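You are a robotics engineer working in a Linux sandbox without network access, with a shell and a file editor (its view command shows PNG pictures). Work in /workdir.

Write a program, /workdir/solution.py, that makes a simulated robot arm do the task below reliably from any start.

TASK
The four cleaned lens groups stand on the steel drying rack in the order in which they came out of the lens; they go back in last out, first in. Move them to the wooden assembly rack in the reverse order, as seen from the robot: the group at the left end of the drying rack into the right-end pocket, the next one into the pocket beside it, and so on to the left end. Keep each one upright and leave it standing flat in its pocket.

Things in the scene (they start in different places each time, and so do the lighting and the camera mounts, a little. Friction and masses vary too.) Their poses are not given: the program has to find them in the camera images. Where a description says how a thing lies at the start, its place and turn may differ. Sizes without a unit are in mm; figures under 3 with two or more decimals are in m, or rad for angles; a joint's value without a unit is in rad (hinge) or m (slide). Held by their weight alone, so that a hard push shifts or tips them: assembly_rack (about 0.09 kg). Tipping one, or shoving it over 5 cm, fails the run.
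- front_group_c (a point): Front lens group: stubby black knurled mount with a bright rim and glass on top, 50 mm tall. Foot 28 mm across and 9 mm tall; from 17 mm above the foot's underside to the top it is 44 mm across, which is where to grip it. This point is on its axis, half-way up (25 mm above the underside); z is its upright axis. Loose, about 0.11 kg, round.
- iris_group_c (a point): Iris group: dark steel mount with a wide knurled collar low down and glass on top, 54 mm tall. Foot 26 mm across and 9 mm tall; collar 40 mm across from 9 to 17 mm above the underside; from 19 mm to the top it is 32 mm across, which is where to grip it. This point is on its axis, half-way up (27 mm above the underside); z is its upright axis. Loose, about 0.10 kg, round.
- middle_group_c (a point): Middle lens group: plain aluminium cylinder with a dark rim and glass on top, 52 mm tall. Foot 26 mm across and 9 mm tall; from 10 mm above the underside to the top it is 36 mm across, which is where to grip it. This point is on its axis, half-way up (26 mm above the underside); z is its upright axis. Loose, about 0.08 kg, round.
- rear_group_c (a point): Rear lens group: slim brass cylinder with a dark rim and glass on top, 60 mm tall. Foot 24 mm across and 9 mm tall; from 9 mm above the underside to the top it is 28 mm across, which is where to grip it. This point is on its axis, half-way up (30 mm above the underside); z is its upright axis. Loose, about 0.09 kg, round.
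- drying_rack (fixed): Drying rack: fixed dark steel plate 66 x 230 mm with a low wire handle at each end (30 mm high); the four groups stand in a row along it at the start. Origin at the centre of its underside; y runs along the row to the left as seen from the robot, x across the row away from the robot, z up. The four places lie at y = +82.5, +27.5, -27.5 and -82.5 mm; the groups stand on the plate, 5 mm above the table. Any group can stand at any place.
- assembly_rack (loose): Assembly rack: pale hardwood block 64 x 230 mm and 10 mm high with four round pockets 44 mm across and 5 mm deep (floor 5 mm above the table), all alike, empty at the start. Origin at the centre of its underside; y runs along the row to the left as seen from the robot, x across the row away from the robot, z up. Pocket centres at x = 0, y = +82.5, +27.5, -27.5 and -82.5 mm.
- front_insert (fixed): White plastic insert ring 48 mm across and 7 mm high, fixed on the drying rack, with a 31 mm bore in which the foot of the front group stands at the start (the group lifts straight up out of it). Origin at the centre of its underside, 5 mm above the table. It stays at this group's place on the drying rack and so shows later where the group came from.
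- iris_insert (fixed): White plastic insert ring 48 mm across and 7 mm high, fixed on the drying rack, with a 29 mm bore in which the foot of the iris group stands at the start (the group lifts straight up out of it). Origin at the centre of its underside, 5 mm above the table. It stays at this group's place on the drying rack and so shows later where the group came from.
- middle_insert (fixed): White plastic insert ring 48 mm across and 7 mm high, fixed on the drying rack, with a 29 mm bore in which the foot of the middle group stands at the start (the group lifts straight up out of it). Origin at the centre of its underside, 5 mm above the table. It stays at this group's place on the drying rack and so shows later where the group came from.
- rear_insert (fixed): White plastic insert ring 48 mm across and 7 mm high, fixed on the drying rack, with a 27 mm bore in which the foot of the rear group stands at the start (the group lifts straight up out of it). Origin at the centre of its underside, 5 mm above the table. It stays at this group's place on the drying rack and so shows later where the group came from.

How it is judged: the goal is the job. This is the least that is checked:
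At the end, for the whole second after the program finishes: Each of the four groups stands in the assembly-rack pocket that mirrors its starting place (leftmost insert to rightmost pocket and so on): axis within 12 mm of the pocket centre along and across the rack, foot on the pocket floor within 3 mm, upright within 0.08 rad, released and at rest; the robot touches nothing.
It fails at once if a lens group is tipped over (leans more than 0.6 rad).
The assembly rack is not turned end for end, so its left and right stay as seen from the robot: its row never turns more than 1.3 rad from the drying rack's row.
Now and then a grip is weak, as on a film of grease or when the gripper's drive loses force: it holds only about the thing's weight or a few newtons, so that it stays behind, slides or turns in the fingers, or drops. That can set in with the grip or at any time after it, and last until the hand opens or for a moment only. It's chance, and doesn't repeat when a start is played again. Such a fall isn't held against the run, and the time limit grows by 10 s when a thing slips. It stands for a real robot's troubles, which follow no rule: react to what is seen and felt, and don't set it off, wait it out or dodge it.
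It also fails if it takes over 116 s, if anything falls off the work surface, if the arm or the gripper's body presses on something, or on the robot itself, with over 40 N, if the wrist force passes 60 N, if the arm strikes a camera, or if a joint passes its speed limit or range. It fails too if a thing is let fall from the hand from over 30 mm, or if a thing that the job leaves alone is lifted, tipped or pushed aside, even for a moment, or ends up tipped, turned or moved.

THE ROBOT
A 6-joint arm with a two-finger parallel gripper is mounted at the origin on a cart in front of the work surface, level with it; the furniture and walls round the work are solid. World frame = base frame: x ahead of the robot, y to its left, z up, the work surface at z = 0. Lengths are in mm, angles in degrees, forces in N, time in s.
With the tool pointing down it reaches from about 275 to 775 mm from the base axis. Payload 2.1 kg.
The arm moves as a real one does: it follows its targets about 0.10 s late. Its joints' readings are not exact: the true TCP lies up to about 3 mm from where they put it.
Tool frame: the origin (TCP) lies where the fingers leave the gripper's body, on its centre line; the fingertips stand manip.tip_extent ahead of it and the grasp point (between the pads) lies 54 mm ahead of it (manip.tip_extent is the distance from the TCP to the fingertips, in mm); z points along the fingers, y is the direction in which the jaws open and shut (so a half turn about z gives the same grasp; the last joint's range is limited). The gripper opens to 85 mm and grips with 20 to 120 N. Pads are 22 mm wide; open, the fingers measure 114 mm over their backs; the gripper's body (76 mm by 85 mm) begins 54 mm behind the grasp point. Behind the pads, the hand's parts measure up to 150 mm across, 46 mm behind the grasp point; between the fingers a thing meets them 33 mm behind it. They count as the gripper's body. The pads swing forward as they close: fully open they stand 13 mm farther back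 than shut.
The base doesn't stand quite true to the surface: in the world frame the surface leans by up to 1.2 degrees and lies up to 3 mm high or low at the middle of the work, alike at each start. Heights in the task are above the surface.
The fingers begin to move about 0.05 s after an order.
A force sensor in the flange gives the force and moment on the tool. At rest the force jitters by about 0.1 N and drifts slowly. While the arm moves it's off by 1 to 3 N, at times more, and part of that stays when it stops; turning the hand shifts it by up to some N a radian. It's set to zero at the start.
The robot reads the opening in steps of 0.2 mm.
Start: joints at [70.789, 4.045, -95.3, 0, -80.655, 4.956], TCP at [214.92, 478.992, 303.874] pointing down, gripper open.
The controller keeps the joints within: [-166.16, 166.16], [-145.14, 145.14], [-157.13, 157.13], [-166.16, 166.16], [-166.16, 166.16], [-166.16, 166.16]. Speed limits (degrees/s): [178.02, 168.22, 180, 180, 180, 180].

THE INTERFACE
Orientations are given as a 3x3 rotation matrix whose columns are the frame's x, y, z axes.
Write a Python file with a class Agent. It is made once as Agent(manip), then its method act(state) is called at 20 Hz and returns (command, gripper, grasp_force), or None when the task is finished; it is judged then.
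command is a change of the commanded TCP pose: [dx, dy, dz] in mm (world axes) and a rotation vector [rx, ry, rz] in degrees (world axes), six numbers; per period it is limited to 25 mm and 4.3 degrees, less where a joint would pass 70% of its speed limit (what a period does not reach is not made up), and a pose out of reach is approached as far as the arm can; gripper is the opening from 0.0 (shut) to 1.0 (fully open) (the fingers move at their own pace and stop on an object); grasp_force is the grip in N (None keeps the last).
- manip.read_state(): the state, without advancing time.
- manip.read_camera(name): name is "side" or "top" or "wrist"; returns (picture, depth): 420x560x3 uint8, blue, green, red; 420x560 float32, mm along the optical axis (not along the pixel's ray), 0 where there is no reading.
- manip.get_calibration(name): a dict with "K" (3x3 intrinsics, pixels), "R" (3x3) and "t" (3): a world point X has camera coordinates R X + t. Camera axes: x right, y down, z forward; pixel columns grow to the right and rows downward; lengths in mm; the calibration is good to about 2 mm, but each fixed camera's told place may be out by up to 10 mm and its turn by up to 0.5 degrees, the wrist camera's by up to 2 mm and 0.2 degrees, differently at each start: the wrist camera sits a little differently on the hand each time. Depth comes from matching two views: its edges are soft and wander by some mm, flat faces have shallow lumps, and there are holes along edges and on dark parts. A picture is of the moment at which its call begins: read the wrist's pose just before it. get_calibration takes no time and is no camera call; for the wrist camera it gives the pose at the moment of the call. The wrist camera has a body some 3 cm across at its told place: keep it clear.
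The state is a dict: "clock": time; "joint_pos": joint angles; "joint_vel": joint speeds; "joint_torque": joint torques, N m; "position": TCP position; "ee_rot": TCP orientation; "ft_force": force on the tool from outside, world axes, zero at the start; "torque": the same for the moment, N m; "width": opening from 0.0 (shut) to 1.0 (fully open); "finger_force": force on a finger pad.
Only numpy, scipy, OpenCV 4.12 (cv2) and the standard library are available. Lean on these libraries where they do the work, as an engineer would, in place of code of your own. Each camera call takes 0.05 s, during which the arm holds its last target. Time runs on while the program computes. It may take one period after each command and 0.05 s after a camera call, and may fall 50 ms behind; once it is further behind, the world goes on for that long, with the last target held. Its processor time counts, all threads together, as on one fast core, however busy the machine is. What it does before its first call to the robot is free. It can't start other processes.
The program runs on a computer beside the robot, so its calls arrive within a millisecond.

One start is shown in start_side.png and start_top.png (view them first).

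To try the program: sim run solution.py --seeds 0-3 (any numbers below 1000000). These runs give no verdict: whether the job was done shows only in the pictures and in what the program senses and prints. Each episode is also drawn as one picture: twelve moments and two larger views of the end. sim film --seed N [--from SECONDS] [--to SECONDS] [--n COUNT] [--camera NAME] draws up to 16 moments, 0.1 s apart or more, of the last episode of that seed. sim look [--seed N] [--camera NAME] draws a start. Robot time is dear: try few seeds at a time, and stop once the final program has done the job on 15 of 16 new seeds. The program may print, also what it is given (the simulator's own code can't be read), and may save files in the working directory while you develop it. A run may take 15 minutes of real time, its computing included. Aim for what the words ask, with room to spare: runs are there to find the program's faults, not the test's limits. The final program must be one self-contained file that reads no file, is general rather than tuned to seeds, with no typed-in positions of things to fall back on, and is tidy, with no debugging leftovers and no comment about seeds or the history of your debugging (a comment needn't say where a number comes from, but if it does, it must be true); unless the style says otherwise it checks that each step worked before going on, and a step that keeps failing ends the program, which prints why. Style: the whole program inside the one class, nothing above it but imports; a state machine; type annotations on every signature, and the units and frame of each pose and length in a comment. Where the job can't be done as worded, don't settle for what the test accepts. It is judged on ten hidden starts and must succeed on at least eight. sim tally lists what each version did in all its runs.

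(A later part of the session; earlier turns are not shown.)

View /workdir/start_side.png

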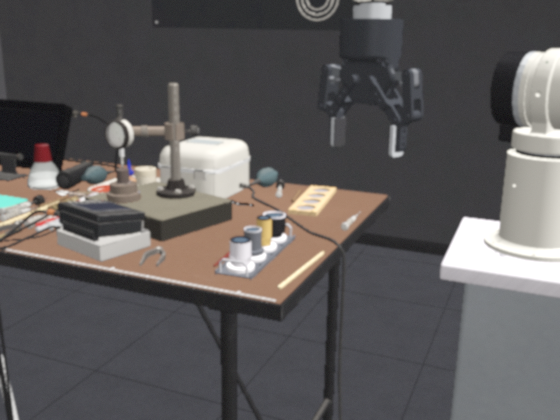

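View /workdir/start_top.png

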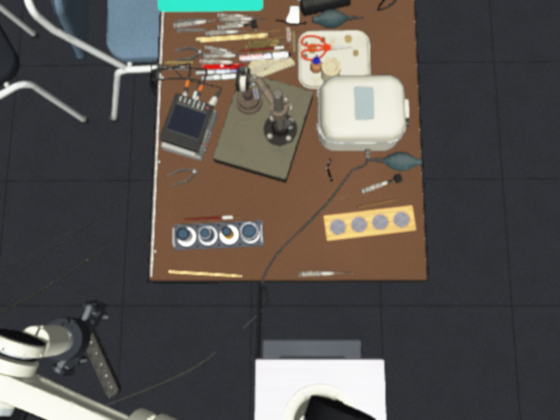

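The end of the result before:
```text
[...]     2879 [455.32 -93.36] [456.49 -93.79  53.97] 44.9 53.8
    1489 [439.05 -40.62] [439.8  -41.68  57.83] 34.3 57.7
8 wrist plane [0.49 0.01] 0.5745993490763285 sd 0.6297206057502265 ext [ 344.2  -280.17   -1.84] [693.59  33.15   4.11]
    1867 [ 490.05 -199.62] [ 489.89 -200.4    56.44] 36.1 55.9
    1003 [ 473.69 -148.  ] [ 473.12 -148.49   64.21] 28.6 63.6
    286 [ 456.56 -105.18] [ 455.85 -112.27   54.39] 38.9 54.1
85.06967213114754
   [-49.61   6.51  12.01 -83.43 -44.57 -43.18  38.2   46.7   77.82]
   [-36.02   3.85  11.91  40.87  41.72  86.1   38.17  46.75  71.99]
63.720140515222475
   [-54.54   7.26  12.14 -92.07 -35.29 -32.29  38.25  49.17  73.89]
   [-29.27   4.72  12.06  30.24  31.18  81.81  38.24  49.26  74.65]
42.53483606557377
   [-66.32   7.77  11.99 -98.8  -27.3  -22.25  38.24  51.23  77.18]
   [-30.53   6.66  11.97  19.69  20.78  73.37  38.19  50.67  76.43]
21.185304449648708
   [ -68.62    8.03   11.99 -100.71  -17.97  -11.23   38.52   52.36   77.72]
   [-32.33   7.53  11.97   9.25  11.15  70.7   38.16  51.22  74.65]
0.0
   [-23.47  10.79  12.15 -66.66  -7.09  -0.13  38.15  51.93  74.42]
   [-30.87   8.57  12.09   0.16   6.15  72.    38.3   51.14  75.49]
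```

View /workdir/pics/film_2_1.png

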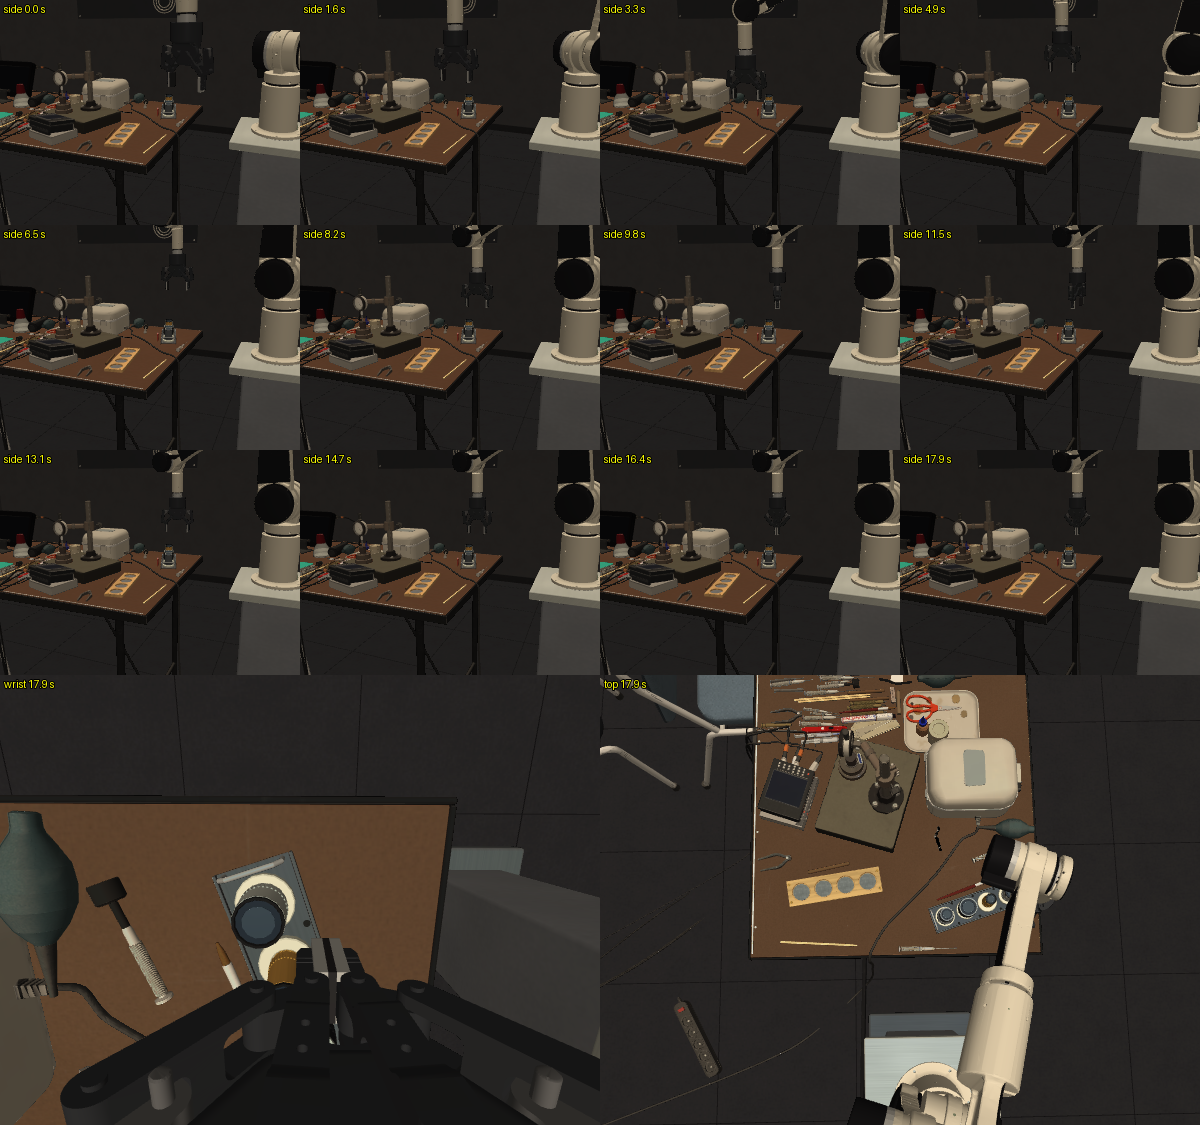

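```bash
cd /workdir; cat > solution.py <<'E'
import itertools
from dataclasses import dataclass
from typing import Any, Callable, Generator

import cv2
import numpy as np
from scipy import ndimage
from scipy.optimize import linear_sum_assignment
from scipy.spatial.transform import Rotation


class Agent:
    """Moves four lens groups from the drying rack to the assembly rack in reverse order.

    States: LOCATE -> SURVEY -> (APPROACH -> GRIP -> CARRY -> SET_DOWN -> INSPECT)* -> DONE.
    CARRY goes by way of RESCUE when the group slips. Each state is a generator that yields one
    command per period and returns the name of the next state.

    A group is carried a few mm above whatever lies below it, along a lane in front of the racks
    and with the jaws in the direction of travel. If it slips, it lands on its foot while still
    between the pads, and is stood on a level spot and gripped afresh.

    Lengths are in mm, angles in rad, forces in N and times in s.
    Surface frame: the world frame, tilted and raised so that the work surface is z = 0.
    A hand pose is (x, y, z, yaw): the TCP in the surface frame with the fingers along -z, and the
    heading of the tool's x axis. A rack pose is (x, y, yaw) in the surface frame.
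    """

    Step = Generator[np.ndarray, None, Any]

    class Failure(Exception):
        """A step cannot be completed; the message says why."""

    @dataclass
    class Group:
        name: str
        diameter: float                   # mm, where it is gripped
        height: float                     # mm
        foot: np.ndarray | None = None    # centre of its underside as last seen; mm, surface frame
        yaw: float = 0.0                  # hand heading to grip it there; rad, surface frame
        place: int = 0                    # index into PLACES of its insert on the drying rack
        tries: int = 0
        placed: bool = False

    # Racks; mm, in each rack's own frame.
    PLACES = (82.5, 27.5, -27.5, -82.5)
    RACK_HALF_LENGTH = 115.0
    PLATE_HALF_WIDTH = 33.0
    BLOCK_HALF_WIDTH = 32.0
    BLOCK_HEIGHT = 10.0
    POCKET_RADIUS = 22.0
    INSERT_RADIUS = 24.0
    INSERT_TOP = 12.0
    SEAT_HEIGHT = 5.0                     # of the pocket floors and of the drying plate
    FOOT_RADIUS = 14.0                    # of the widest foot

    # Robot.
    PERIOD = 0.05                         # s
    REACH = (275.0, 775.0)                # mm from the base axis
    JAW_SPAN = 85.0                       # mm
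    TURN_STEP = np.radians(4.0)           # rad per period
    GRIP_FORCE = 30.0                     # N

    # Handling; heights in mm above the surface unless said otherwise.
    TIP_ABOVE_FOOT = 22.0                 # mm from a held group's underside up to the fingertips
    JAW_MARGIN = 16.0                     # mm by which the open jaws exceed a group's diameter
    HOVER_Z = 160.0                       # of the TCP: the fingertips clear all groups
    VIEW_Z = 250.0                        # of the TCP: the wrist camera sees a whole rack
    CLEARANCE = 6.0                       # mm between a carried foot and what it passes over
    LANE_OFFSET = 56.0                    # mm from a rack's row to the lane in front of it
    SLIP_DEPTH = 2.5                      # mm a group may sink in the fingers
    SLIP_TILT = 0.10                      # rad it may turn in them
    BUMP_FORCE = 12.0                     # N
    TOUCH_FORCE = 3.0                     # N
    PLACE_TOLERANCE = 5.0                 # mm between a placed group's axis and the pocket centre
    MAX_TRIES = 5

    # Height maps cover x = 0..800 and y = -800..800 mm of the surface frame.
    MAP_CORNER = np.array([0.0, -800.0])
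    MAP_SIZE = np.array([800.0, 1600.0])
    TERRAIN_CELL = 2.0                    # mm

    def __init__(self, manip: Any) -> None:
        cv2.setNumThreads(1)
        self.manip = manip
        self.groups = [self.Group("front", 44.0, 50.0), self.Group("iris", 32.0, 54.0),
                       self.Group("middle", 36.0, 52.0), self.Group("rear", 28.0, 60.0)]
        self.group = self.groups[0]       # the one being moved
        self.axes = np.eye(3)             # surface frame's axes in the world frame
        self.origin = np.zeros(3)         # surface frame's origin; mm, world frame
        self.camera_error = np.zeros(3)   # of the wrist camera's told place; mm, tool frame
        self.drying = np.zeros(3)         # rack pose
        self.assembly = np.zeros(3)       # rack pose
        self.clutter = np.zeros((0, 0))   # height map of the bench; mm, surface frame
        self.pose = np.zeros(4)           # commanded hand pose
        self.sent: tuple[np.ndarray, Rotation] | None = None   # commanded TCP; mm, world frame
        self.opening = self.JAW_SPAN      # commanded; mm
        self.gripped_at = np.zeros(2)     # top face's depth (mm) and slope (rad); tool frame
        self.sunk = 0.0                   # mm the held group has slid down since it was gripped
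        self.floor = 0.0                  # height at which it will be set down; mm, surface frame
        self.state: dict[str, Any] = {}
        self.machine = self._run()

    def act(self, state: dict[str, Any]) -> tuple[np.ndarray, float, float] | None:
        self.state = state
        command = next(self.machine, None)
        if command is None:
            return None
        return command, self.opening / self.JAW_SPAN, self.GRIP_FORCE

    # ------------------------------------------------------------------ states

    def _run(self) -> Step:
        states = {"LOCATE": self._locate, "SURVEY": self._survey, "APPROACH": self._approach,
                  "GRIP": self._grip, "CARRY": self._carry, "RESCUE": self._rescue,
                  "SET_DOWN": self._set_down, "INSPECT": self._inspect}
        name = "LOCATE"
        try:
            while name != "DONE":
                name = yield from states[name]()
            self._say("done: all four groups stand in their pockets")
        except self.Failure as failure:
            self._say(f"stopped in {name}: {failure}")

    def _locate(self) -> Step:
        """Finds both racks roughly with the top camera."""
        self.sent = self.state["position"].copy(), Rotation.from_matrix(self.state["ee_rot"])
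        heading = self.state["ee_rot"][:, 0]
        self.pose = np.append(self.state["position"], np.arctan2(heading[1], heading[0]))
        yaws = np.radians(np.arange(-60.0, 61.0, 3.0))
        for _ in range(self.MAX_TRIES):
            points = self._levelled(self._in_reach(self._look("top")))
            heights = self._height_map(points, 4.0)
            self.drying, tall = self._match((heights - 25.0) / 20.0, 4.0, self._row_pattern, yaws)
            low = np.where(heights > 2 * self.BLOCK_HEIGHT, 0.0, heights)
            self.assembly, flat = self._match(low / 5.0 - 1.0, 4.0, self._block_pattern, yaws)
            apart = np.linalg.norm(self.drying[:2] - self.assembly[:2])
            if min(tall, flat) > 0.45 and apart > 2 * self.PLATE_HALF_WIDTH:
                return "SURVEY"
            yield from self._wait(0.2)
        raise self.Failure("the top camera does not show both racks")

    def _survey(self) -> Step:
        """Measures the surface, the racks, the groups and the clutter with the wrist camera."""
        views = []
        for rack in (self.assembly, (self.assembly + self.drying) / 2, self.drying):
            yield from self._go_view(rack)
            views.append(self._look("wrist"))
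        self._calibrate_camera(views[-1])
        shift = self._hand_axes() @ self.camera_error
        views = [self._to_world(view - shift) for view in views]
        slope_x, slope_y, level = self._fit_surface(self._in_reach(np.vstack(views)))
        self.axes = Rotation.from_rotvec([slope_y, -slope_x, 0.0]).as_matrix()
        self.origin = np.array([0.0, 0.0, level])
        views = [self._to_surface(view) for view in views]
        self.clutter = self._height_map(
            np.vstack([self._levelled(self._in_reach(view)) for view in views]), self.TERRAIN_CELL)
        for attempt in range(self.MAX_TRIES):
            if self._measure_assembly(views[0]) and self._identify_groups(views[-1]):
                return self._next_group()
            for index, rack in ((0, self.assembly), (-1, self.drying)):
                yield from self._go_view(rack, 15.0 * (attempt + 1))
                views[index] = self._look("wrist")
        raise self.Failure("the wrist camera does not show the assembly rack and all four groups")

    def _approach(self) -> Step:
        """Hovers over the group and measures where it stands."""
        group = self.group
        group.tries += 1
        if group.tries > self.MAX_TRIES:
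            raise self.Failure(f"the {group.name} group is not in its pocket "
                               f"after {self.MAX_TRIES} tries")
        self.opening = self.JAW_SPAN
        yield from self._move([[*group.foot[:2], self.HOVER_Z, group.yaw]], 300.0)
        yield from self._settle()
        for _ in range(self.MAX_TRIES):
            foot = self._find_group(self._look("wrist"), group, 40.0)
            if foot is not None:
                group.foot = foot
                return "GRIP"
            yield from self._wait(0.2)
        raise self.Failure(f"the {group.name} group does not stand upright where it was left")

    def _grip(self) -> Step:
        """Lowers the fingers round the group, closes them and checks the hold."""
        group = self.group
        self.opening = group.diameter + self.JAW_MARGIN
        self.sunk = 0.0
        above = [*group.foot[:2], self.HOVER_Z - 10.0, group.yaw]
        grasp = [*group.foot[:2], self._tcp_z(group.foot[2]), group.yaw]
        if (yield from self._move([above, grasp], 90.0, guarded=True)):
            yield from self._settle()
            yield from self._close()
            width = self.state["width"] * self.JAW_SPAN
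            held = self._held_top()
            if held is not None and abs(width - group.diameter) < 3.0:
                self.gripped_at = held
                return "CARRY"
        self._say(f"no proper hold on the {group.name} group")
        yield from self._release()
        return "APPROACH"

    def _carry(self) -> Step:
        """Lifts the group just clear and takes it along the lane to above its pocket."""
        route = self._route()
        lift = [*self.pose[:2], route[0][2], self.pose[3]]
        for waypoints, speed in (([lift], 40.0), (route, 130.0)):
            if not (yield from self._move(waypoints, speed, guarded=True, holding=True)):
                return "RESCUE"
            yield from self._wait(0.1)
            if not self._hold_is_sound():
                return "RESCUE"
        self.floor = self.SEAT_HEIGHT
        return "SET_DOWN"

    def _rescue(self) -> Step:
        """After a slip or a bump, takes the group to the nearest spot where it can stand."""
        yield from self._wait(0.2)
        self._hold_is_sound()
        self._say(f"the {self.group.name} group slipped or was bumped; it sank {self.sunk:.1f} mm")
        spot, self.floor = self._refuge()
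        yield from self._move([[*spot, *self.pose[2:]]], 40.0, guarded=True)
        yield from self._wait(0.1)
        self._hold_is_sound()
        return "SET_DOWN"

    def _set_down(self) -> Step:
        """Lowers the group until it bears on what is below, and lets go."""
        x, y, z, yaw = self.pose
        contact = self._tcp_z(self.floor) + self.sunk
        if z > contact + 3.0:
            yield from self._move([[x, y, contact + 3.0, yaw]], 40.0, guarded=True)
        yield from self._wait(0.2)
        rest = self.state["ft_force"][2]
        while self.pose[2] > contact - 3.0:
            if self.state["ft_force"][2] - rest > self.TOUCH_FORCE:
                yield self._command(np.array([x, y, self._hand_position()[2], yaw]))
                break
            yield self._command(self.pose - [0.0, 0.0, 0.3, 0.0])
        self.group.foot, self.group.yaw = np.array([x, y, self.floor]), yaw
        yield from self._release()
        return "INSPECT"

    def _inspect(self) -> Step:
        """Measures the assembly rack again and checks every group that should be in it."""
        for attempt in range(self.MAX_TRIES):
            yield from self._go_view(self.assembly, 15.0 * attempt)
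            view = self._look("wrist")
            due = [group for group in self.groups
                   if np.linalg.norm(group.foot[:2] - self._pocket(group)) < 30.0]
            feet = [self._find_group(view, group, 25.0) for group in due]
            if self._measure_assembly(view) and all(foot is not None for foot in feet):
                break
        else:
            raise self.Failure("the assembly rack, or a group set into it, is not seen standing")
        level = self._fit_surface(view)
        for group, foot in zip(due, feet):
            off = np.linalg.norm(foot[:2] - self._pocket(group))
            proud = foot[2] - level @ [*foot[:2], 1.0] - self.SEAT_HEIGHT
            group.foot = foot
            group.placed = off < self.PLACE_TOLERANCE and abs(proud) < 2.0
            if group is self.group or not group.placed:
                self._say(f"{group.name} group: {off:.1f} mm from its pocket's centre, "
                          f"{proud:+.1f} mm above its floor")
        return self._next_group()

    def _next_group(self) -> str:
        """Chooses the group to move next; one that is under way comes first."""
        waiting = [group for group in self.groups if not group.placed]
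        if not waiting:
            return "DONE"
        self.group = min(waiting, key=lambda group: (-group.tries, group.place))
        return "APPROACH"

    def _say(self, message: str) -> None:
        print(f"{self.state['clock']:6.1f} s  {message}")

    # ------------------------------------------------------------------ planning

    def _pocket(self, group: Group) -> np.ndarray:
        """Centre of the pocket that mirrors the group's insert; mm, surface frame."""
        return self._from_rack(self.assembly, 0.0, -self.PLACES[group.place])

    def _tcp_z(self, foot_z: float) -> float:
        """TCP height that puts a soundly held group's foot at foot_z; mm, surface frame."""
        return foot_z + self.TIP_ABOVE_FOOT + self.manip.tip_extent - 1.5

    def _route(self) -> list[list[float]]:
        """Hand poses from where the group stands to above its pocket."""
        here, yaw = self.pose[:2], self.pose[3]
        pocket, across = self._pocket(self.group), np.pi / 2
        lane = -self.LANE_OFFSET
        entry = self._from_rack(self.assembly, lane, -self.PLACES[self.group.place])
        stops = [(entry, self.assembly[2] + across), (pocket, self.assembly[2] + across)]
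        if np.linalg.norm(here - pocket) < 30.0:
            stops = stops[1:]
        elif np.linalg.norm(here - entry) > 15.0:
            passage = []
            for rack, other in ((self.drying, self.assembly), (self.assembly, self.drying)):
                end = np.copysign(self.RACK_HALF_LENGTH, self._to_rack(rack, other[:2])[1])
                passage.append((self._from_rack(rack, lane, end), rack[2]))
            passage = [stop for stop in passage if (stop[0] - here) @ (entry - stop[0]) > 0]
            stops = passage + [(entry, self.assembly[2])] + stops
            x, y = self._to_rack(self.drying, here)
            if x > lane and abs(y) < self.RACK_HALF_LENGTH:
                here = self._from_rack(self.drying, lane, y)
            stops = [(here, yaw), (here, stops[0][1])] + stops
        corners = [self.pose[:2]] + [xy for xy, _ in stops]
        track = np.vstack([np.linspace(a, b, 60) for a, b in itertools.pairwise(corners)])
        highest = max(np.nanmax(self._under_foot(track)), self.BLOCK_HEIGHT)
        if highest > 30.0:
            raise self.Failure("the lane in front of the racks is blocked")
        return [[*xy, self._tcp_z(highest + self.CLEARANCE), heading] for xy, heading in stops]

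    def _refuge(self) -> tuple[np.ndarray, float]:
        """Nearest level spot that the held group reaches along the jaws without climbing.

        Returns its xy and its height; mm, surface frame.
        """
        here, stood = self.pose[:2], self.group.foot
        if np.linalg.norm(here - stood[:2]) < 2.5:
            return stood[:2], stood[2]
        pocket = self._pocket(self.group)
        if np.linalg.norm(here - pocket) < self.POCKET_RADIUS:
            return pocket, self.SEAT_HEIGHT
        foot_z = self.pose[2] - self._tcp_z(0.0) - self.sunk
        others = np.array([group.foot[:2] for group in self.groups if group is not self.group])
        jaws = np.array([np.sin(self.pose[3]), -np.cos(self.pose[3])])
        options = []
        for direction in (jaws, -jaws):
            steps = np.arange(0.0, 90.0, 2.0)
            spots = here + steps[:, None] * direction
            for step, spot, ground in zip(steps, spots, self._under_foot(spots)):
                crowded = np.linalg.norm(others - spot, axis=1).min() < 50.0
                if step > 4.0 and (crowded or not ground.max() < foot_z + 2.0):
                    break
                if np.ptp(ground) < 2.0 and ground.max() < self.SEAT_HEIGHT + 1.0:
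                    options.append((step, spot, float(np.median(ground))))
                    break
        if not options:
            return here, float(np.nanmax(self._under_foot(here[None]), initial=0.0))
        return min(options, key=lambda option: option[0])[1:]

    def _under_foot(self, spots: np.ndarray) -> np.ndarray:
        """Heights under a foot and a margin round it, a row for each xy; mm, surface frame."""
        radius = self.FOOT_RADIUS + 3.0
        grid = np.mgrid[-radius:radius + 1:2.0, -radius:radius + 1:2.0].reshape(2, -1).T
        xy = spots[:, None] + grid[np.linalg.norm(grid, axis=1) <= radius]
        cells = np.moveaxis((xy - self.MAP_CORNER) / self.TERRAIN_CELL - 0.5, -1, 0)
        heights = ndimage.map_coordinates(self.clutter, cells, order=0, cval=np.nan)
        x, y = self._to_rack(self.drying, xy)
        radial = self._from_places(x, y)
        plate = np.where((radial > self.FOOT_RADIUS) & (radial < self.INSERT_RADIUS),
                         self.INSERT_TOP, self.SEAT_HEIGHT)
        on_plate = (abs(x) < self.PLATE_HALF_WIDTH) & (abs(y) < self.RACK_HALF_LENGTH)
        heights = np.where(on_plate, plate, heights)
        block = self._block_height(*self._to_rack(self.assembly, xy))
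        return np.where(block > 0, block, heights)

    # ------------------------------------------------------------------ motion

    def _command(self, pose: np.ndarray) -> np.ndarray:
        """Makes a hand pose the target. Returns the change; mm and degrees, world frame."""
        cos, sin = np.cos(pose[3]), np.sin(pose[3])
        position = self._to_world(pose[:3])
        turn = Rotation.from_matrix(self.axes @ [[cos, sin, 0], [sin, -cos, 0], [0, 0, -1]])
        shift = position - self.sent[0]
        spin = (turn * self.sent[1].inv()).as_rotvec(degrees=True)
        self.pose, self.sent = pose, (position, turn)
        return np.concatenate([shift, spin])

    def _move(self, waypoints: list[list[float]], speed: float, guarded: bool = False,
              holding: bool = False) -> Step:
        """Goes through hand poses at speed (mm per second of commands), rounding the corners.

        Returns False, having stopped, if a guarded move bumps or the held group slips.
        """
        poses = np.vstack([self.pose, waypoints])
        legs = np.diff(poses, axis=0)
        periods = np.maximum(np.linalg.norm(legs[:, :3], axis=1) / (speed * self.PERIOD),
                             abs(legs[:, 3]) / self.TURN_STEP)
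        times = np.append(0.0, np.cumsum(periods + 1e-6))
        ramp = 3
        ticks = np.arange(1 - ramp, np.ceil(times[-1]) + ramp + 1)
        path = np.column_stack([np.interp(ticks, times, column) for column in poses.T])
        path = ndimage.uniform_filter1d(path, 2 * ramp + 1, axis=0, mode="nearest")
        forces = [self.state["ft_force"]]
        for index, pose in enumerate(path):
            yield self._command(pose)
            forces.append(self.state["ft_force"])
            if guarded and np.linalg.norm(forces[-1] - forces[-10:][0]) > self.BUMP_FORCE:
                yield self._command(np.append(self._hand_position(), pose[3]))
                return False
            if holding and index % 2 and not self._hold_is_sound():
                return False
        return True

    def _go_view(self, rack: np.ndarray, higher: float = 0.0) -> Step:
        """Brings the wrist camera to rest over a rack pose, higher (mm) than usual if asked."""
        yield from self._move([[*rack[:2], self.VIEW_Z + higher, rack[2] + np.pi / 2]], 300.0)
        yield from self._wait(0.35)

    def _wait(self, duration: float) -> Step:
        for _ in range(round(duration / self.PERIOD)):
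            yield np.zeros(6)

    def _settle(self) -> Step:
        """Lets the arm come to rest and takes out what it lacks of its target."""
        yield from self._wait(0.25)
        error = self.sent[0] - self.state["position"]
        if np.linalg.norm(error) > 0.4:
            yield np.append(np.clip(error, -5.0, 5.0), np.zeros(3))
            yield from self._wait(0.2)

    def _close(self) -> Step:
        self.opening = 0.0
        yield from self._wait(0.5)

    def _release(self) -> Step:
        """Opens the jaws clear of the group and raises the hand straight up."""
        self.opening = self.group.diameter + self.JAW_MARGIN
        yield from self._wait(0.4)
        yield from self._move([[*self.pose[:2], self.HOVER_Z, self.pose[3]]], 120.0)
        self.opening = self.JAW_SPAN

    # ------------------------------------------------------------------ frames

    def _to_surface(self, points: np.ndarray) -> np.ndarray:
        """World frame to surface frame; mm."""
        return (points - self.origin) @ self.axes

    def _to_world(self, points: np.ndarray) -> np.ndarray:
        """Surface frame to world frame; mm."""
        return points @ self.axes.T + self.origin

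    def _hand_position(self) -> np.ndarray:
        """Measured TCP; mm, surface frame."""
        return self._to_surface(self.state["position"])

    def _hand_axes(self) -> np.ndarray:
        """Measured tool axes in the surface frame."""
        return self.axes.T @ self.state["ee_rot"]

    def _to_tool(self, points: np.ndarray) -> np.ndarray:
        """Surface frame to tool frame; mm."""
        return (points - self._hand_position()) @ self._hand_axes()

    @staticmethod
    def _from_rack(rack: np.ndarray, x: float, y: float) -> np.ndarray:
        """A rack's frame to xy in the surface frame; mm."""
        cos, sin = np.cos(rack[2]), np.sin(rack[2])
        return rack[:2] + [cos * x - sin * y, sin * x + cos * y]

    @staticmethod
    def _to_rack(rack: np.ndarray, xy: np.ndarray) -> tuple[np.ndarray, np.ndarray]:
        """xy in the surface frame to x and y in a rack's frame; mm."""
        cos, sin = np.cos(rack[2]), np.sin(rack[2])
        offset = xy - rack[:2]
        return offset @ [cos, sin], offset @ [-sin, cos]

    # ------------------------------------------------------------------ vision

    def _look(self, camera: str, stride: int = 1) -> np.ndarray:
        """Takes a depth picture. Returns its points (n x 3); mm, surface frame."""
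        self.state = self.manip.read_state()
        calibration = self.manip.get_calibration(camera)
        depth = self.manip.read_camera(camera)[1][::stride, ::stride]
        rows, columns = np.nonzero(depth)
        pixels = np.column_stack([columns * stride, rows * stride, np.ones(len(rows))])
        points = pixels @ np.linalg.inv(calibration["K"]).T * depth[rows, columns, None]
        points = self._to_surface((points - calibration["t"]) @ calibration["R"])
        return points - self._hand_axes() @ self.camera_error if camera == "wrist" else points

    def _calibrate_camera(self, view: np.ndarray) -> None:
        """Takes the camera's error along the jaws from the open pads, which are symmetric."""
        x, y, z = self._to_tool(view).T
        half_span = self.state["width"] * self.JAW_SPAN / 2
        pads = (abs(x) < 7.0) & (abs(z - 42.0) < 12.0) & (abs(abs(y) - half_span) < 4.0)
        faces = y[pads & (y < 0)], y[pads & (y > 0)]
        if min(map(len, faces)) > 30:
            self.camera_error[1] += np.mean([np.median(face) for face in faces])

    def _in_reach(self, points: np.ndarray) -> np.ndarray:
        """The points within the arm's reach and below the hand; mm, surface frame."""
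        radius = np.hypot(points[:, 0], points[:, 1])
        return points[(radius > self.REACH[0]) & (radius < self.REACH[1]) & (points[:, 2] < 130.0)]

    def _fit_surface(self, points: np.ndarray) -> np.ndarray:
        """Plane (a, b, c) of the work surface, z = a x + b y + c; mm, frame of the points."""
        near = points[::7][abs(points[::7, 2]) < 30.0]
        if len(near) < 300:
            raise self.Failure("the work surface is not in view")
        design = np.column_stack([near[:, :2], np.ones(len(near))])
        plane = np.array([0.0, 0.0, np.median(near[:, 2])])
        for band in (10.0, 6.0, 4.0, 3.0, 2.0, 2.0):
            inliers = abs(near[:, 2] - design @ plane) < band
            plane = np.linalg.lstsq(design[inliers], near[inliers, 2], rcond=None)[0]
        return plane

    def _levelled(self, points: np.ndarray) -> np.ndarray:
        """The points with z as height above the surface seen among them; mm, surface frame."""
        plane = self._fit_surface(points)
        return np.column_stack([points[:, :2], points[:, 2] - points[:, :2] @ plane[:2] - plane[2]])

    def _height_map(self, points: np.ndarray, cell: float) -> np.ndarray:
        """Mean height in each cell, indexed [x, y], NaN where unseen; mm, surface frame."""
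        shape = (self.MAP_SIZE / cell).astype(int)
        cells = np.floor((points[:, :2] - self.MAP_CORNER) / cell).astype(int)
        keep = ((cells >= 0) & (cells < shape)).all(axis=1) & (points[:, 2] > -20.0)
        flat = np.ravel_multi_index(cells[keep].T, shape)
        total, count = (
            cv2.GaussianBlur(np.bincount(flat, weights, shape.prod()).reshape(shape)
                             .astype(np.float32), (3, 3), 0)
            for weights in (points[keep, 2], None))
        return np.where(count > 0.1, total / np.maximum(count, 0.1), np.nan)

    def _from_places(self, x: np.ndarray, y: np.ndarray) -> np.ndarray:
        """Distance from the nearest of a rack's four places; mm, rack frame."""
        return np.hypot(x, np.min([abs(y - place) for place in self.PLACES], axis=0))

    def _block_height(self, x: np.ndarray, y: np.ndarray) -> np.ndarray:
        """Height of the empty assembly rack; mm, rack frame."""
        on_block = (abs(x) < self.BLOCK_HALF_WIDTH) & (abs(y) < self.RACK_HALF_LENGTH)
        in_pocket = self._from_places(x, y) < self.POCKET_RADIUS
        return on_block * np.where(in_pocket, self.SEAT_HEIGHT, self.BLOCK_HEIGHT)

    def _block_pattern(self, x: np.ndarray, y: np.ndarray) -> np.ndarray:
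        """+1 on the assembly rack's top, 0 in its pockets, -1 round it; mm, rack frame."""
        near = (abs(x) < self.BLOCK_HALF_WIDTH + 10.0) & (abs(y) < self.RACK_HALF_LENGTH + 10.0)
        return near * (self._block_height(x, y) / self.SEAT_HEIGHT - 1.0)

    def _row_pattern(self, x: np.ndarray, y: np.ndarray) -> np.ndarray:
        """Positive on four groups in a row, negative round them; mm, rack frame."""
        radial = self._from_places(x, y)
        return 1.0 * (radial < 14.0) - 0.25 * ((radial > 25.0) & (radial < 40.0))

    def _match(self, evidence: np.ndarray, cell: float,
               pattern: Callable[[np.ndarray, np.ndarray], np.ndarray], yaws: np.ndarray,
               near: np.ndarray | None = None) -> tuple[np.ndarray, float]:
        """Rack pose at which a pattern best fits a map of evidence, and the fit (1 is perfect).

        If near (xy; mm, surface frame) is given, only the 40 mm round it are searched.
        """
        half = round(135.0 / cell)
        image = np.pad(np.nan_to_num(np.clip(evidence, -1.0, 1.0)), half).astype(np.float32)
        first = np.zeros(2, int)
        if near is not None:
            first = np.maximum((near - 40.0 - self.MAP_CORNER) // cell, 0).astype(int)
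            last = first + round(80.0 / cell) + 2 * half + 1
            image = image[first[0]:last[0], first[1]:last[1]]
        grid = np.mgrid[-half:half + 1, -half:half + 1] * cell
        upright = pattern(*grid).astype(np.float32)
        fits = []
        for yaw in yaws:
            turn = cv2.getRotationMatrix2D((half, half), np.degrees(yaw), 1.0)
            template = cv2.warpAffine(upright, turn, upright.shape)
            _, score, _, peak = cv2.minMaxLoc(cv2.matchTemplate(image, template, cv2.TM_CCORR))
            xy = self.MAP_CORNER + (first + peak[::-1] + 0.5) * cell
            fits.append((np.append(xy, yaw), score / abs(upright).sum()))
        return max(fits, key=lambda fit: fit[1])

    def _measure_assembly(self, view: np.ndarray) -> bool:
        """Updates the assembly rack's pose from a wrist view; False if it is not seen there."""
        points = self._levelled(self._in_reach(view))
        heights = self._height_map(points[points[:, 2] < self.BLOCK_HEIGHT + 4.0], 1.0)
        pose = self.assembly
        for span, step in ((15.0, 3.0), (2.0, 0.5)):
            yaws = pose[2] + np.radians(np.arange(-span, span + step / 2, step))
            pose, fit = self._match(heights / 5.0 - 1.0, 1.0, self._block_pattern, yaws, pose[:2])
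        if fit > 0.5:
            self.assembly = pose
        return fit > 0.5

    def _top_faces(self, view: np.ndarray) -> list[tuple[np.ndarray, float]]:
        """Centre and diameter of each round, level face at a group's height; mm, surface frame."""
        points = view[(view[:, 2] > 42.0) & (view[:, 2] < 80.0)]
        points = points[np.linalg.norm(points[:, :2] - self.pose[:2], axis=1) < 160.0]
        if len(points) == 0:
            return []
        cells = ((points[:, :2] - points[:, :2].min(axis=0)) / 2.0).astype(int)
        occupied = np.zeros(cells.max(axis=0) + 1, bool)
        occupied[tuple(cells.T)] = True
        labels, count = ndimage.label(ndimage.binary_opening(np.pad(occupied, 1), np.ones((3, 3))))
        blob_of = ndimage.grey_dilation(labels, 3)[tuple(cells.T + 1)]
        faces = []
        for label in range(1, count + 1):
            blob = points[blob_of == label]
            face = blob[abs(blob[:, 2] - np.percentile(blob[:, 2], 70)) < 2.5]
            if len(face) < 100:
                continue
            outline = cv2.convexHull(face[:, :2].astype(np.float32))
            moments = cv2.moments(outline)
            diameter = 2 * np.sqrt(moments["m00"] / np.pi)
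            if diameter > max(22.0, 0.88 * 2 * cv2.minEnclosingCircle(outline)[1]):
                centre = np.array([moments["m10"], moments["m01"]]) / moments["m00"]
                faces.append((np.append(centre, np.percentile(face[:, 2], 70)), diameter))
        return faces

    def _find_group(self, view: np.ndarray, group: Group, radius: float) -> np.ndarray | None:
        """The group's foot if it stands within radius of where it was; mm, surface frame."""
        feet = [top - [0.0, 0.0, group.height - 0.7] for top, diameter in self._top_faces(view)
                if np.linalg.norm(top[:2] - group.foot[:2]) < radius
                and abs(diameter - group.diameter) < 4.0]
        return min(feet, key=lambda foot: np.linalg.norm(foot - group.foot), default=None)

    def _identify_groups(self, view: np.ndarray) -> bool:
        """Tells the groups on the drying rack apart by size; False unless all four are seen."""
        faces = [(top, diameter) for top, diameter in self._top_faces(view)
                 if self._from_places(*self._to_rack(self.drying, top[:2])) < 40.0]
        if len(faces) != len(self.groups):
            return False
        faces.sort(key=lambda face: -self._to_rack(self.drying, face[0][:2])[1])
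        tops = np.array([top for top, _ in faces])
        row = np.array(self.PLACES) @ tops[:, :2]
        self.drying = np.append(tops[:, :2].mean(axis=0), np.arctan2(-row[0], row[1]))
        misfit = np.array([[np.hypot(diameter - group.diameter,
                                     top[2] - self.SEAT_HEIGHT - group.height)
                            for top, diameter in faces] for group in self.groups])
        chosen = linear_sum_assignment(misfit)
        for group, place in zip(self.groups, chosen[1]):
            group.place, group.yaw = place, self.drying[2] + np.pi / 2
            group.foot = tops[place] - [0.0, 0.0, group.height]
        return misfit[chosen].max() < 5.0

    def _held_top(self) -> np.ndarray | None:
        """Depth (mm) and slope (rad) of the top face between the fingers; tool frame."""
        x, y, z = self._to_tool(self._look("wrist", 3)).T
        inside = (np.hypot(x, y) < 0.36 * self.group.diameter) & (z > 22.0) & (z < 85.0)
        if inside.sum() < 40:
            return None
        inside &= abs(z - np.median(z[inside])) < 5.0
        if inside.sum() < 40:
            return None
        slope, depth = np.polyfit(x[inside], z[inside], 1)
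        return np.array([depth, np.arctan(slope)])

    def _hold_is_sound(self) -> bool:
        """Looks at the held group, notes how far it has sunk and says whether it still sits well."""
        held = self._held_top()
        if held is None:
            self.sunk = self.pose[2] - self._tcp_z(0.0)
            return False
        self.sunk, tilt = held - self.gripped_at
        return abs(self.sunk) < self.SLIP_DEPTH and abs(tilt) < self.SLIP_TILT
E
cat > dbg_tail.py <<'E'

import pickle, time, os
Base=Agent
class Agent(Base):
    def __init__(s,m):
        s.log=[]; s.pics=[]; s.tag=str(int(time.time()*1000)%10**9); s.cur=''; s.holds=[]
        class M:
            tip_extent=m.tip_extent
            def read_state(_): return m.read_state()
            def get_calibration(_,n): return m.get_calibration(n)
            def read_camera(_,n):
                st=m.read_state(); c=m.get_calibration(n); r=m.read_camera(n)
                if s.cur!='carry' or len(s.holds)%6==0: s.pics.append((n,st,c,r[0],r[1],s.cur))
                return r
        Base.__init__(s,M())
        for n in ['locate','survey','approach','grip','carry','rescue','set_down','inspect']:
            def w(f=getattr(s,'_'+n),n=n):
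                s.cur=n; t=s.state['clock']; i=len(s.log); h=len(s.holds)
                r=yield from f()
                ex=''
                if n in('locate','survey','inspect'): ex=f'dry {np.round(s.drying,2)} asm {np.round(s.assembly,3)}'
                if n=='survey': ex+=f' camerr {s.camera_error[1]:.2f} '+' '.join(f'{g.name}{g.place}' for g in s.groups)
                if n=='approach': ex=f'{s.group.name} {np.round(s.group.foot,1)}'
                if n=='grip': ex=f'top {np.round(s.gripped_at,2)} w {s.state["width"]*85:.1f} ff {s.state["finger_force"]:.1f}'
                if n=='carry':
                    H=np.array([x[1:] for x in s.holds[h:]])-s.gripped_at; ex=f'sink/tilt {np.round(np.nanmin(H,0),2)} {np.round(np.nanmax(H,0),2)} foot z {s.pose[2]-s._tcp_z(0):.1f}'
                F=np.array([l['ft_force'] for l in s.log[i:]]+[s.state['ft_force']])
                if os.path.exists('/workdir/VERBOSE') or n in('locate','survey','rescue'): print(f'   [{n} {t:.1f}-{s.state["clock"]:.1f}] dF {np.round(np.ptp(F,axis=0),1)} {ex}')
                return r
            setattr(s,'_'+n,w)
    def _held_top(s):
        r=Base._held_top(s); s.holds.append((s.state['clock'],)+(tuple(r) if r is not None else (np.nan,np.nan))); return r
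    def act(s,st):
        s.log.append(dict(st,cur=s.cur,pose=s.pose.copy()))
        r=Base.act(s,st)
        if r is None:
            pickle.dump(s.pics,open(f'/workdir/d/{s.tag}.pkl','wb')); pickle.dump((s.log,s.holds,s.clutter),open(f'/workdir/d/{s.tag}_log.pkl','wb')); print('tag',s.tag)
        return r
E
cat > off.py <<'E'
import pickle,numpy as np,time,sys
from solution import Agent
np.set_printoptions(precision=2,suppress=True)
class M:
    tip_extent=72.6
    def read_state(s): return s.e[1]
    def get_calibration(s,n): return s.e[2]
    def read_camera(s,n): return s.e[3],s.e[4]
m=M();a=Agent(m)
def look(e):
    m.e=e; a.state=e[1]; a.pose=np.append(e[1]['position'],0); return a._look(e[0])
if __name__=='__main__':
    o=pickle.load(open('d/p1.pkl','rb'))
    look(o[0]); t=time.time()
    om=a._match
    def mm(*k):
        r=om(*k); print('  match',r); return r
    a._match=mm
    try: next(a._locate())
    except StopIteration as e: print(e.value,time.time()-t)
    for i in (2,3):
        v=look(o[i]); t=time.time(); print(a._measure_assembly(v),time.time()-t)
    for i in (4,5,6,7,8):
        v=look(o[i]); t=time.time(); print(i,a._top_faces(v),time.time()-t)
        a._calibrate_camera(v); print(a.camera_error); a.camera_error[:]=0
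    t=time.time(); a._held_top(); print(time.time()-t)
E
python3 off.py
```

```text
  match (array([ 458.  , -110.  ,    0.31]), np.float32(0.9099672))
  match (array([510.  , 242.  ,   0.16]), np.float32(0.5503775))
SURVEY 0.4628410339355469
  match (array([517.5 , 228.5 ,   0.16]), np.float32(0.80011815))
  match (array([517.5 , 228.5 ,   0.15]), np.float32(0.807939))
True 0.2273106575012207
  match (array([517.5 , 228.5 ,   0.15]), np.float32(0.6693834))
  match (array([517.5 , 228.5 ,   0.15]), np.float32(0.6693834))
True 0.17123675346374512
4 [(array([437.31, -41.2 ,  58.84]), np.float64(30.122803541745633)), (array([453.67, -93.22,  55.03]), np.float64(42.71785196564322))] 0.0036611557006835938
[ 0.   -1.16  0.  ]
5 [(array([454.15, -94.82,  54.39]), np.float64(41.827772614053345)), (array([ 470.74, -146.65,   64.67]), np.float64(25.33713983340993)), (array([ 487.6 , -198.34,   56.97]), np.float64(33.49624002670944))] 0.0037775039672851562
[ 0.   -1.17  0.  ]
6 [(array([454.28, -93.99,  54.15]), np.float64(42.4519806568773)), (array([ 470.87, -146.42,   64.62]), np.float64(26.059423642763864)), (array([ 487.7 , -198.64,   56.68]), np.float64(34.81614035615479))] 0.012964010238647461
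[ 0.   -1.19  0.  ]
7 [(array([455.74, -93.23,  54.31]), np.float64(43.37225355784546)), (array([ 472.79, -145.96,   64.58]), np.float64(26.775753520188097)), (array([ 489.54, -198.22,   56.7 ]), np.float64(34.14449490979774))] 0.00403594970703125
[ 0.   -1.16  0.  ]
8 [(array([ 473.2 , -147.76,   64.59]), np.float64(26.916167940335143)), (array([ 489.96, -199.64,   56.8 ]), np.float64(34.56345140187354))] 0.003261566162109375
[ 0.   -1.11  0.  ]
0.0018513202667236328
```

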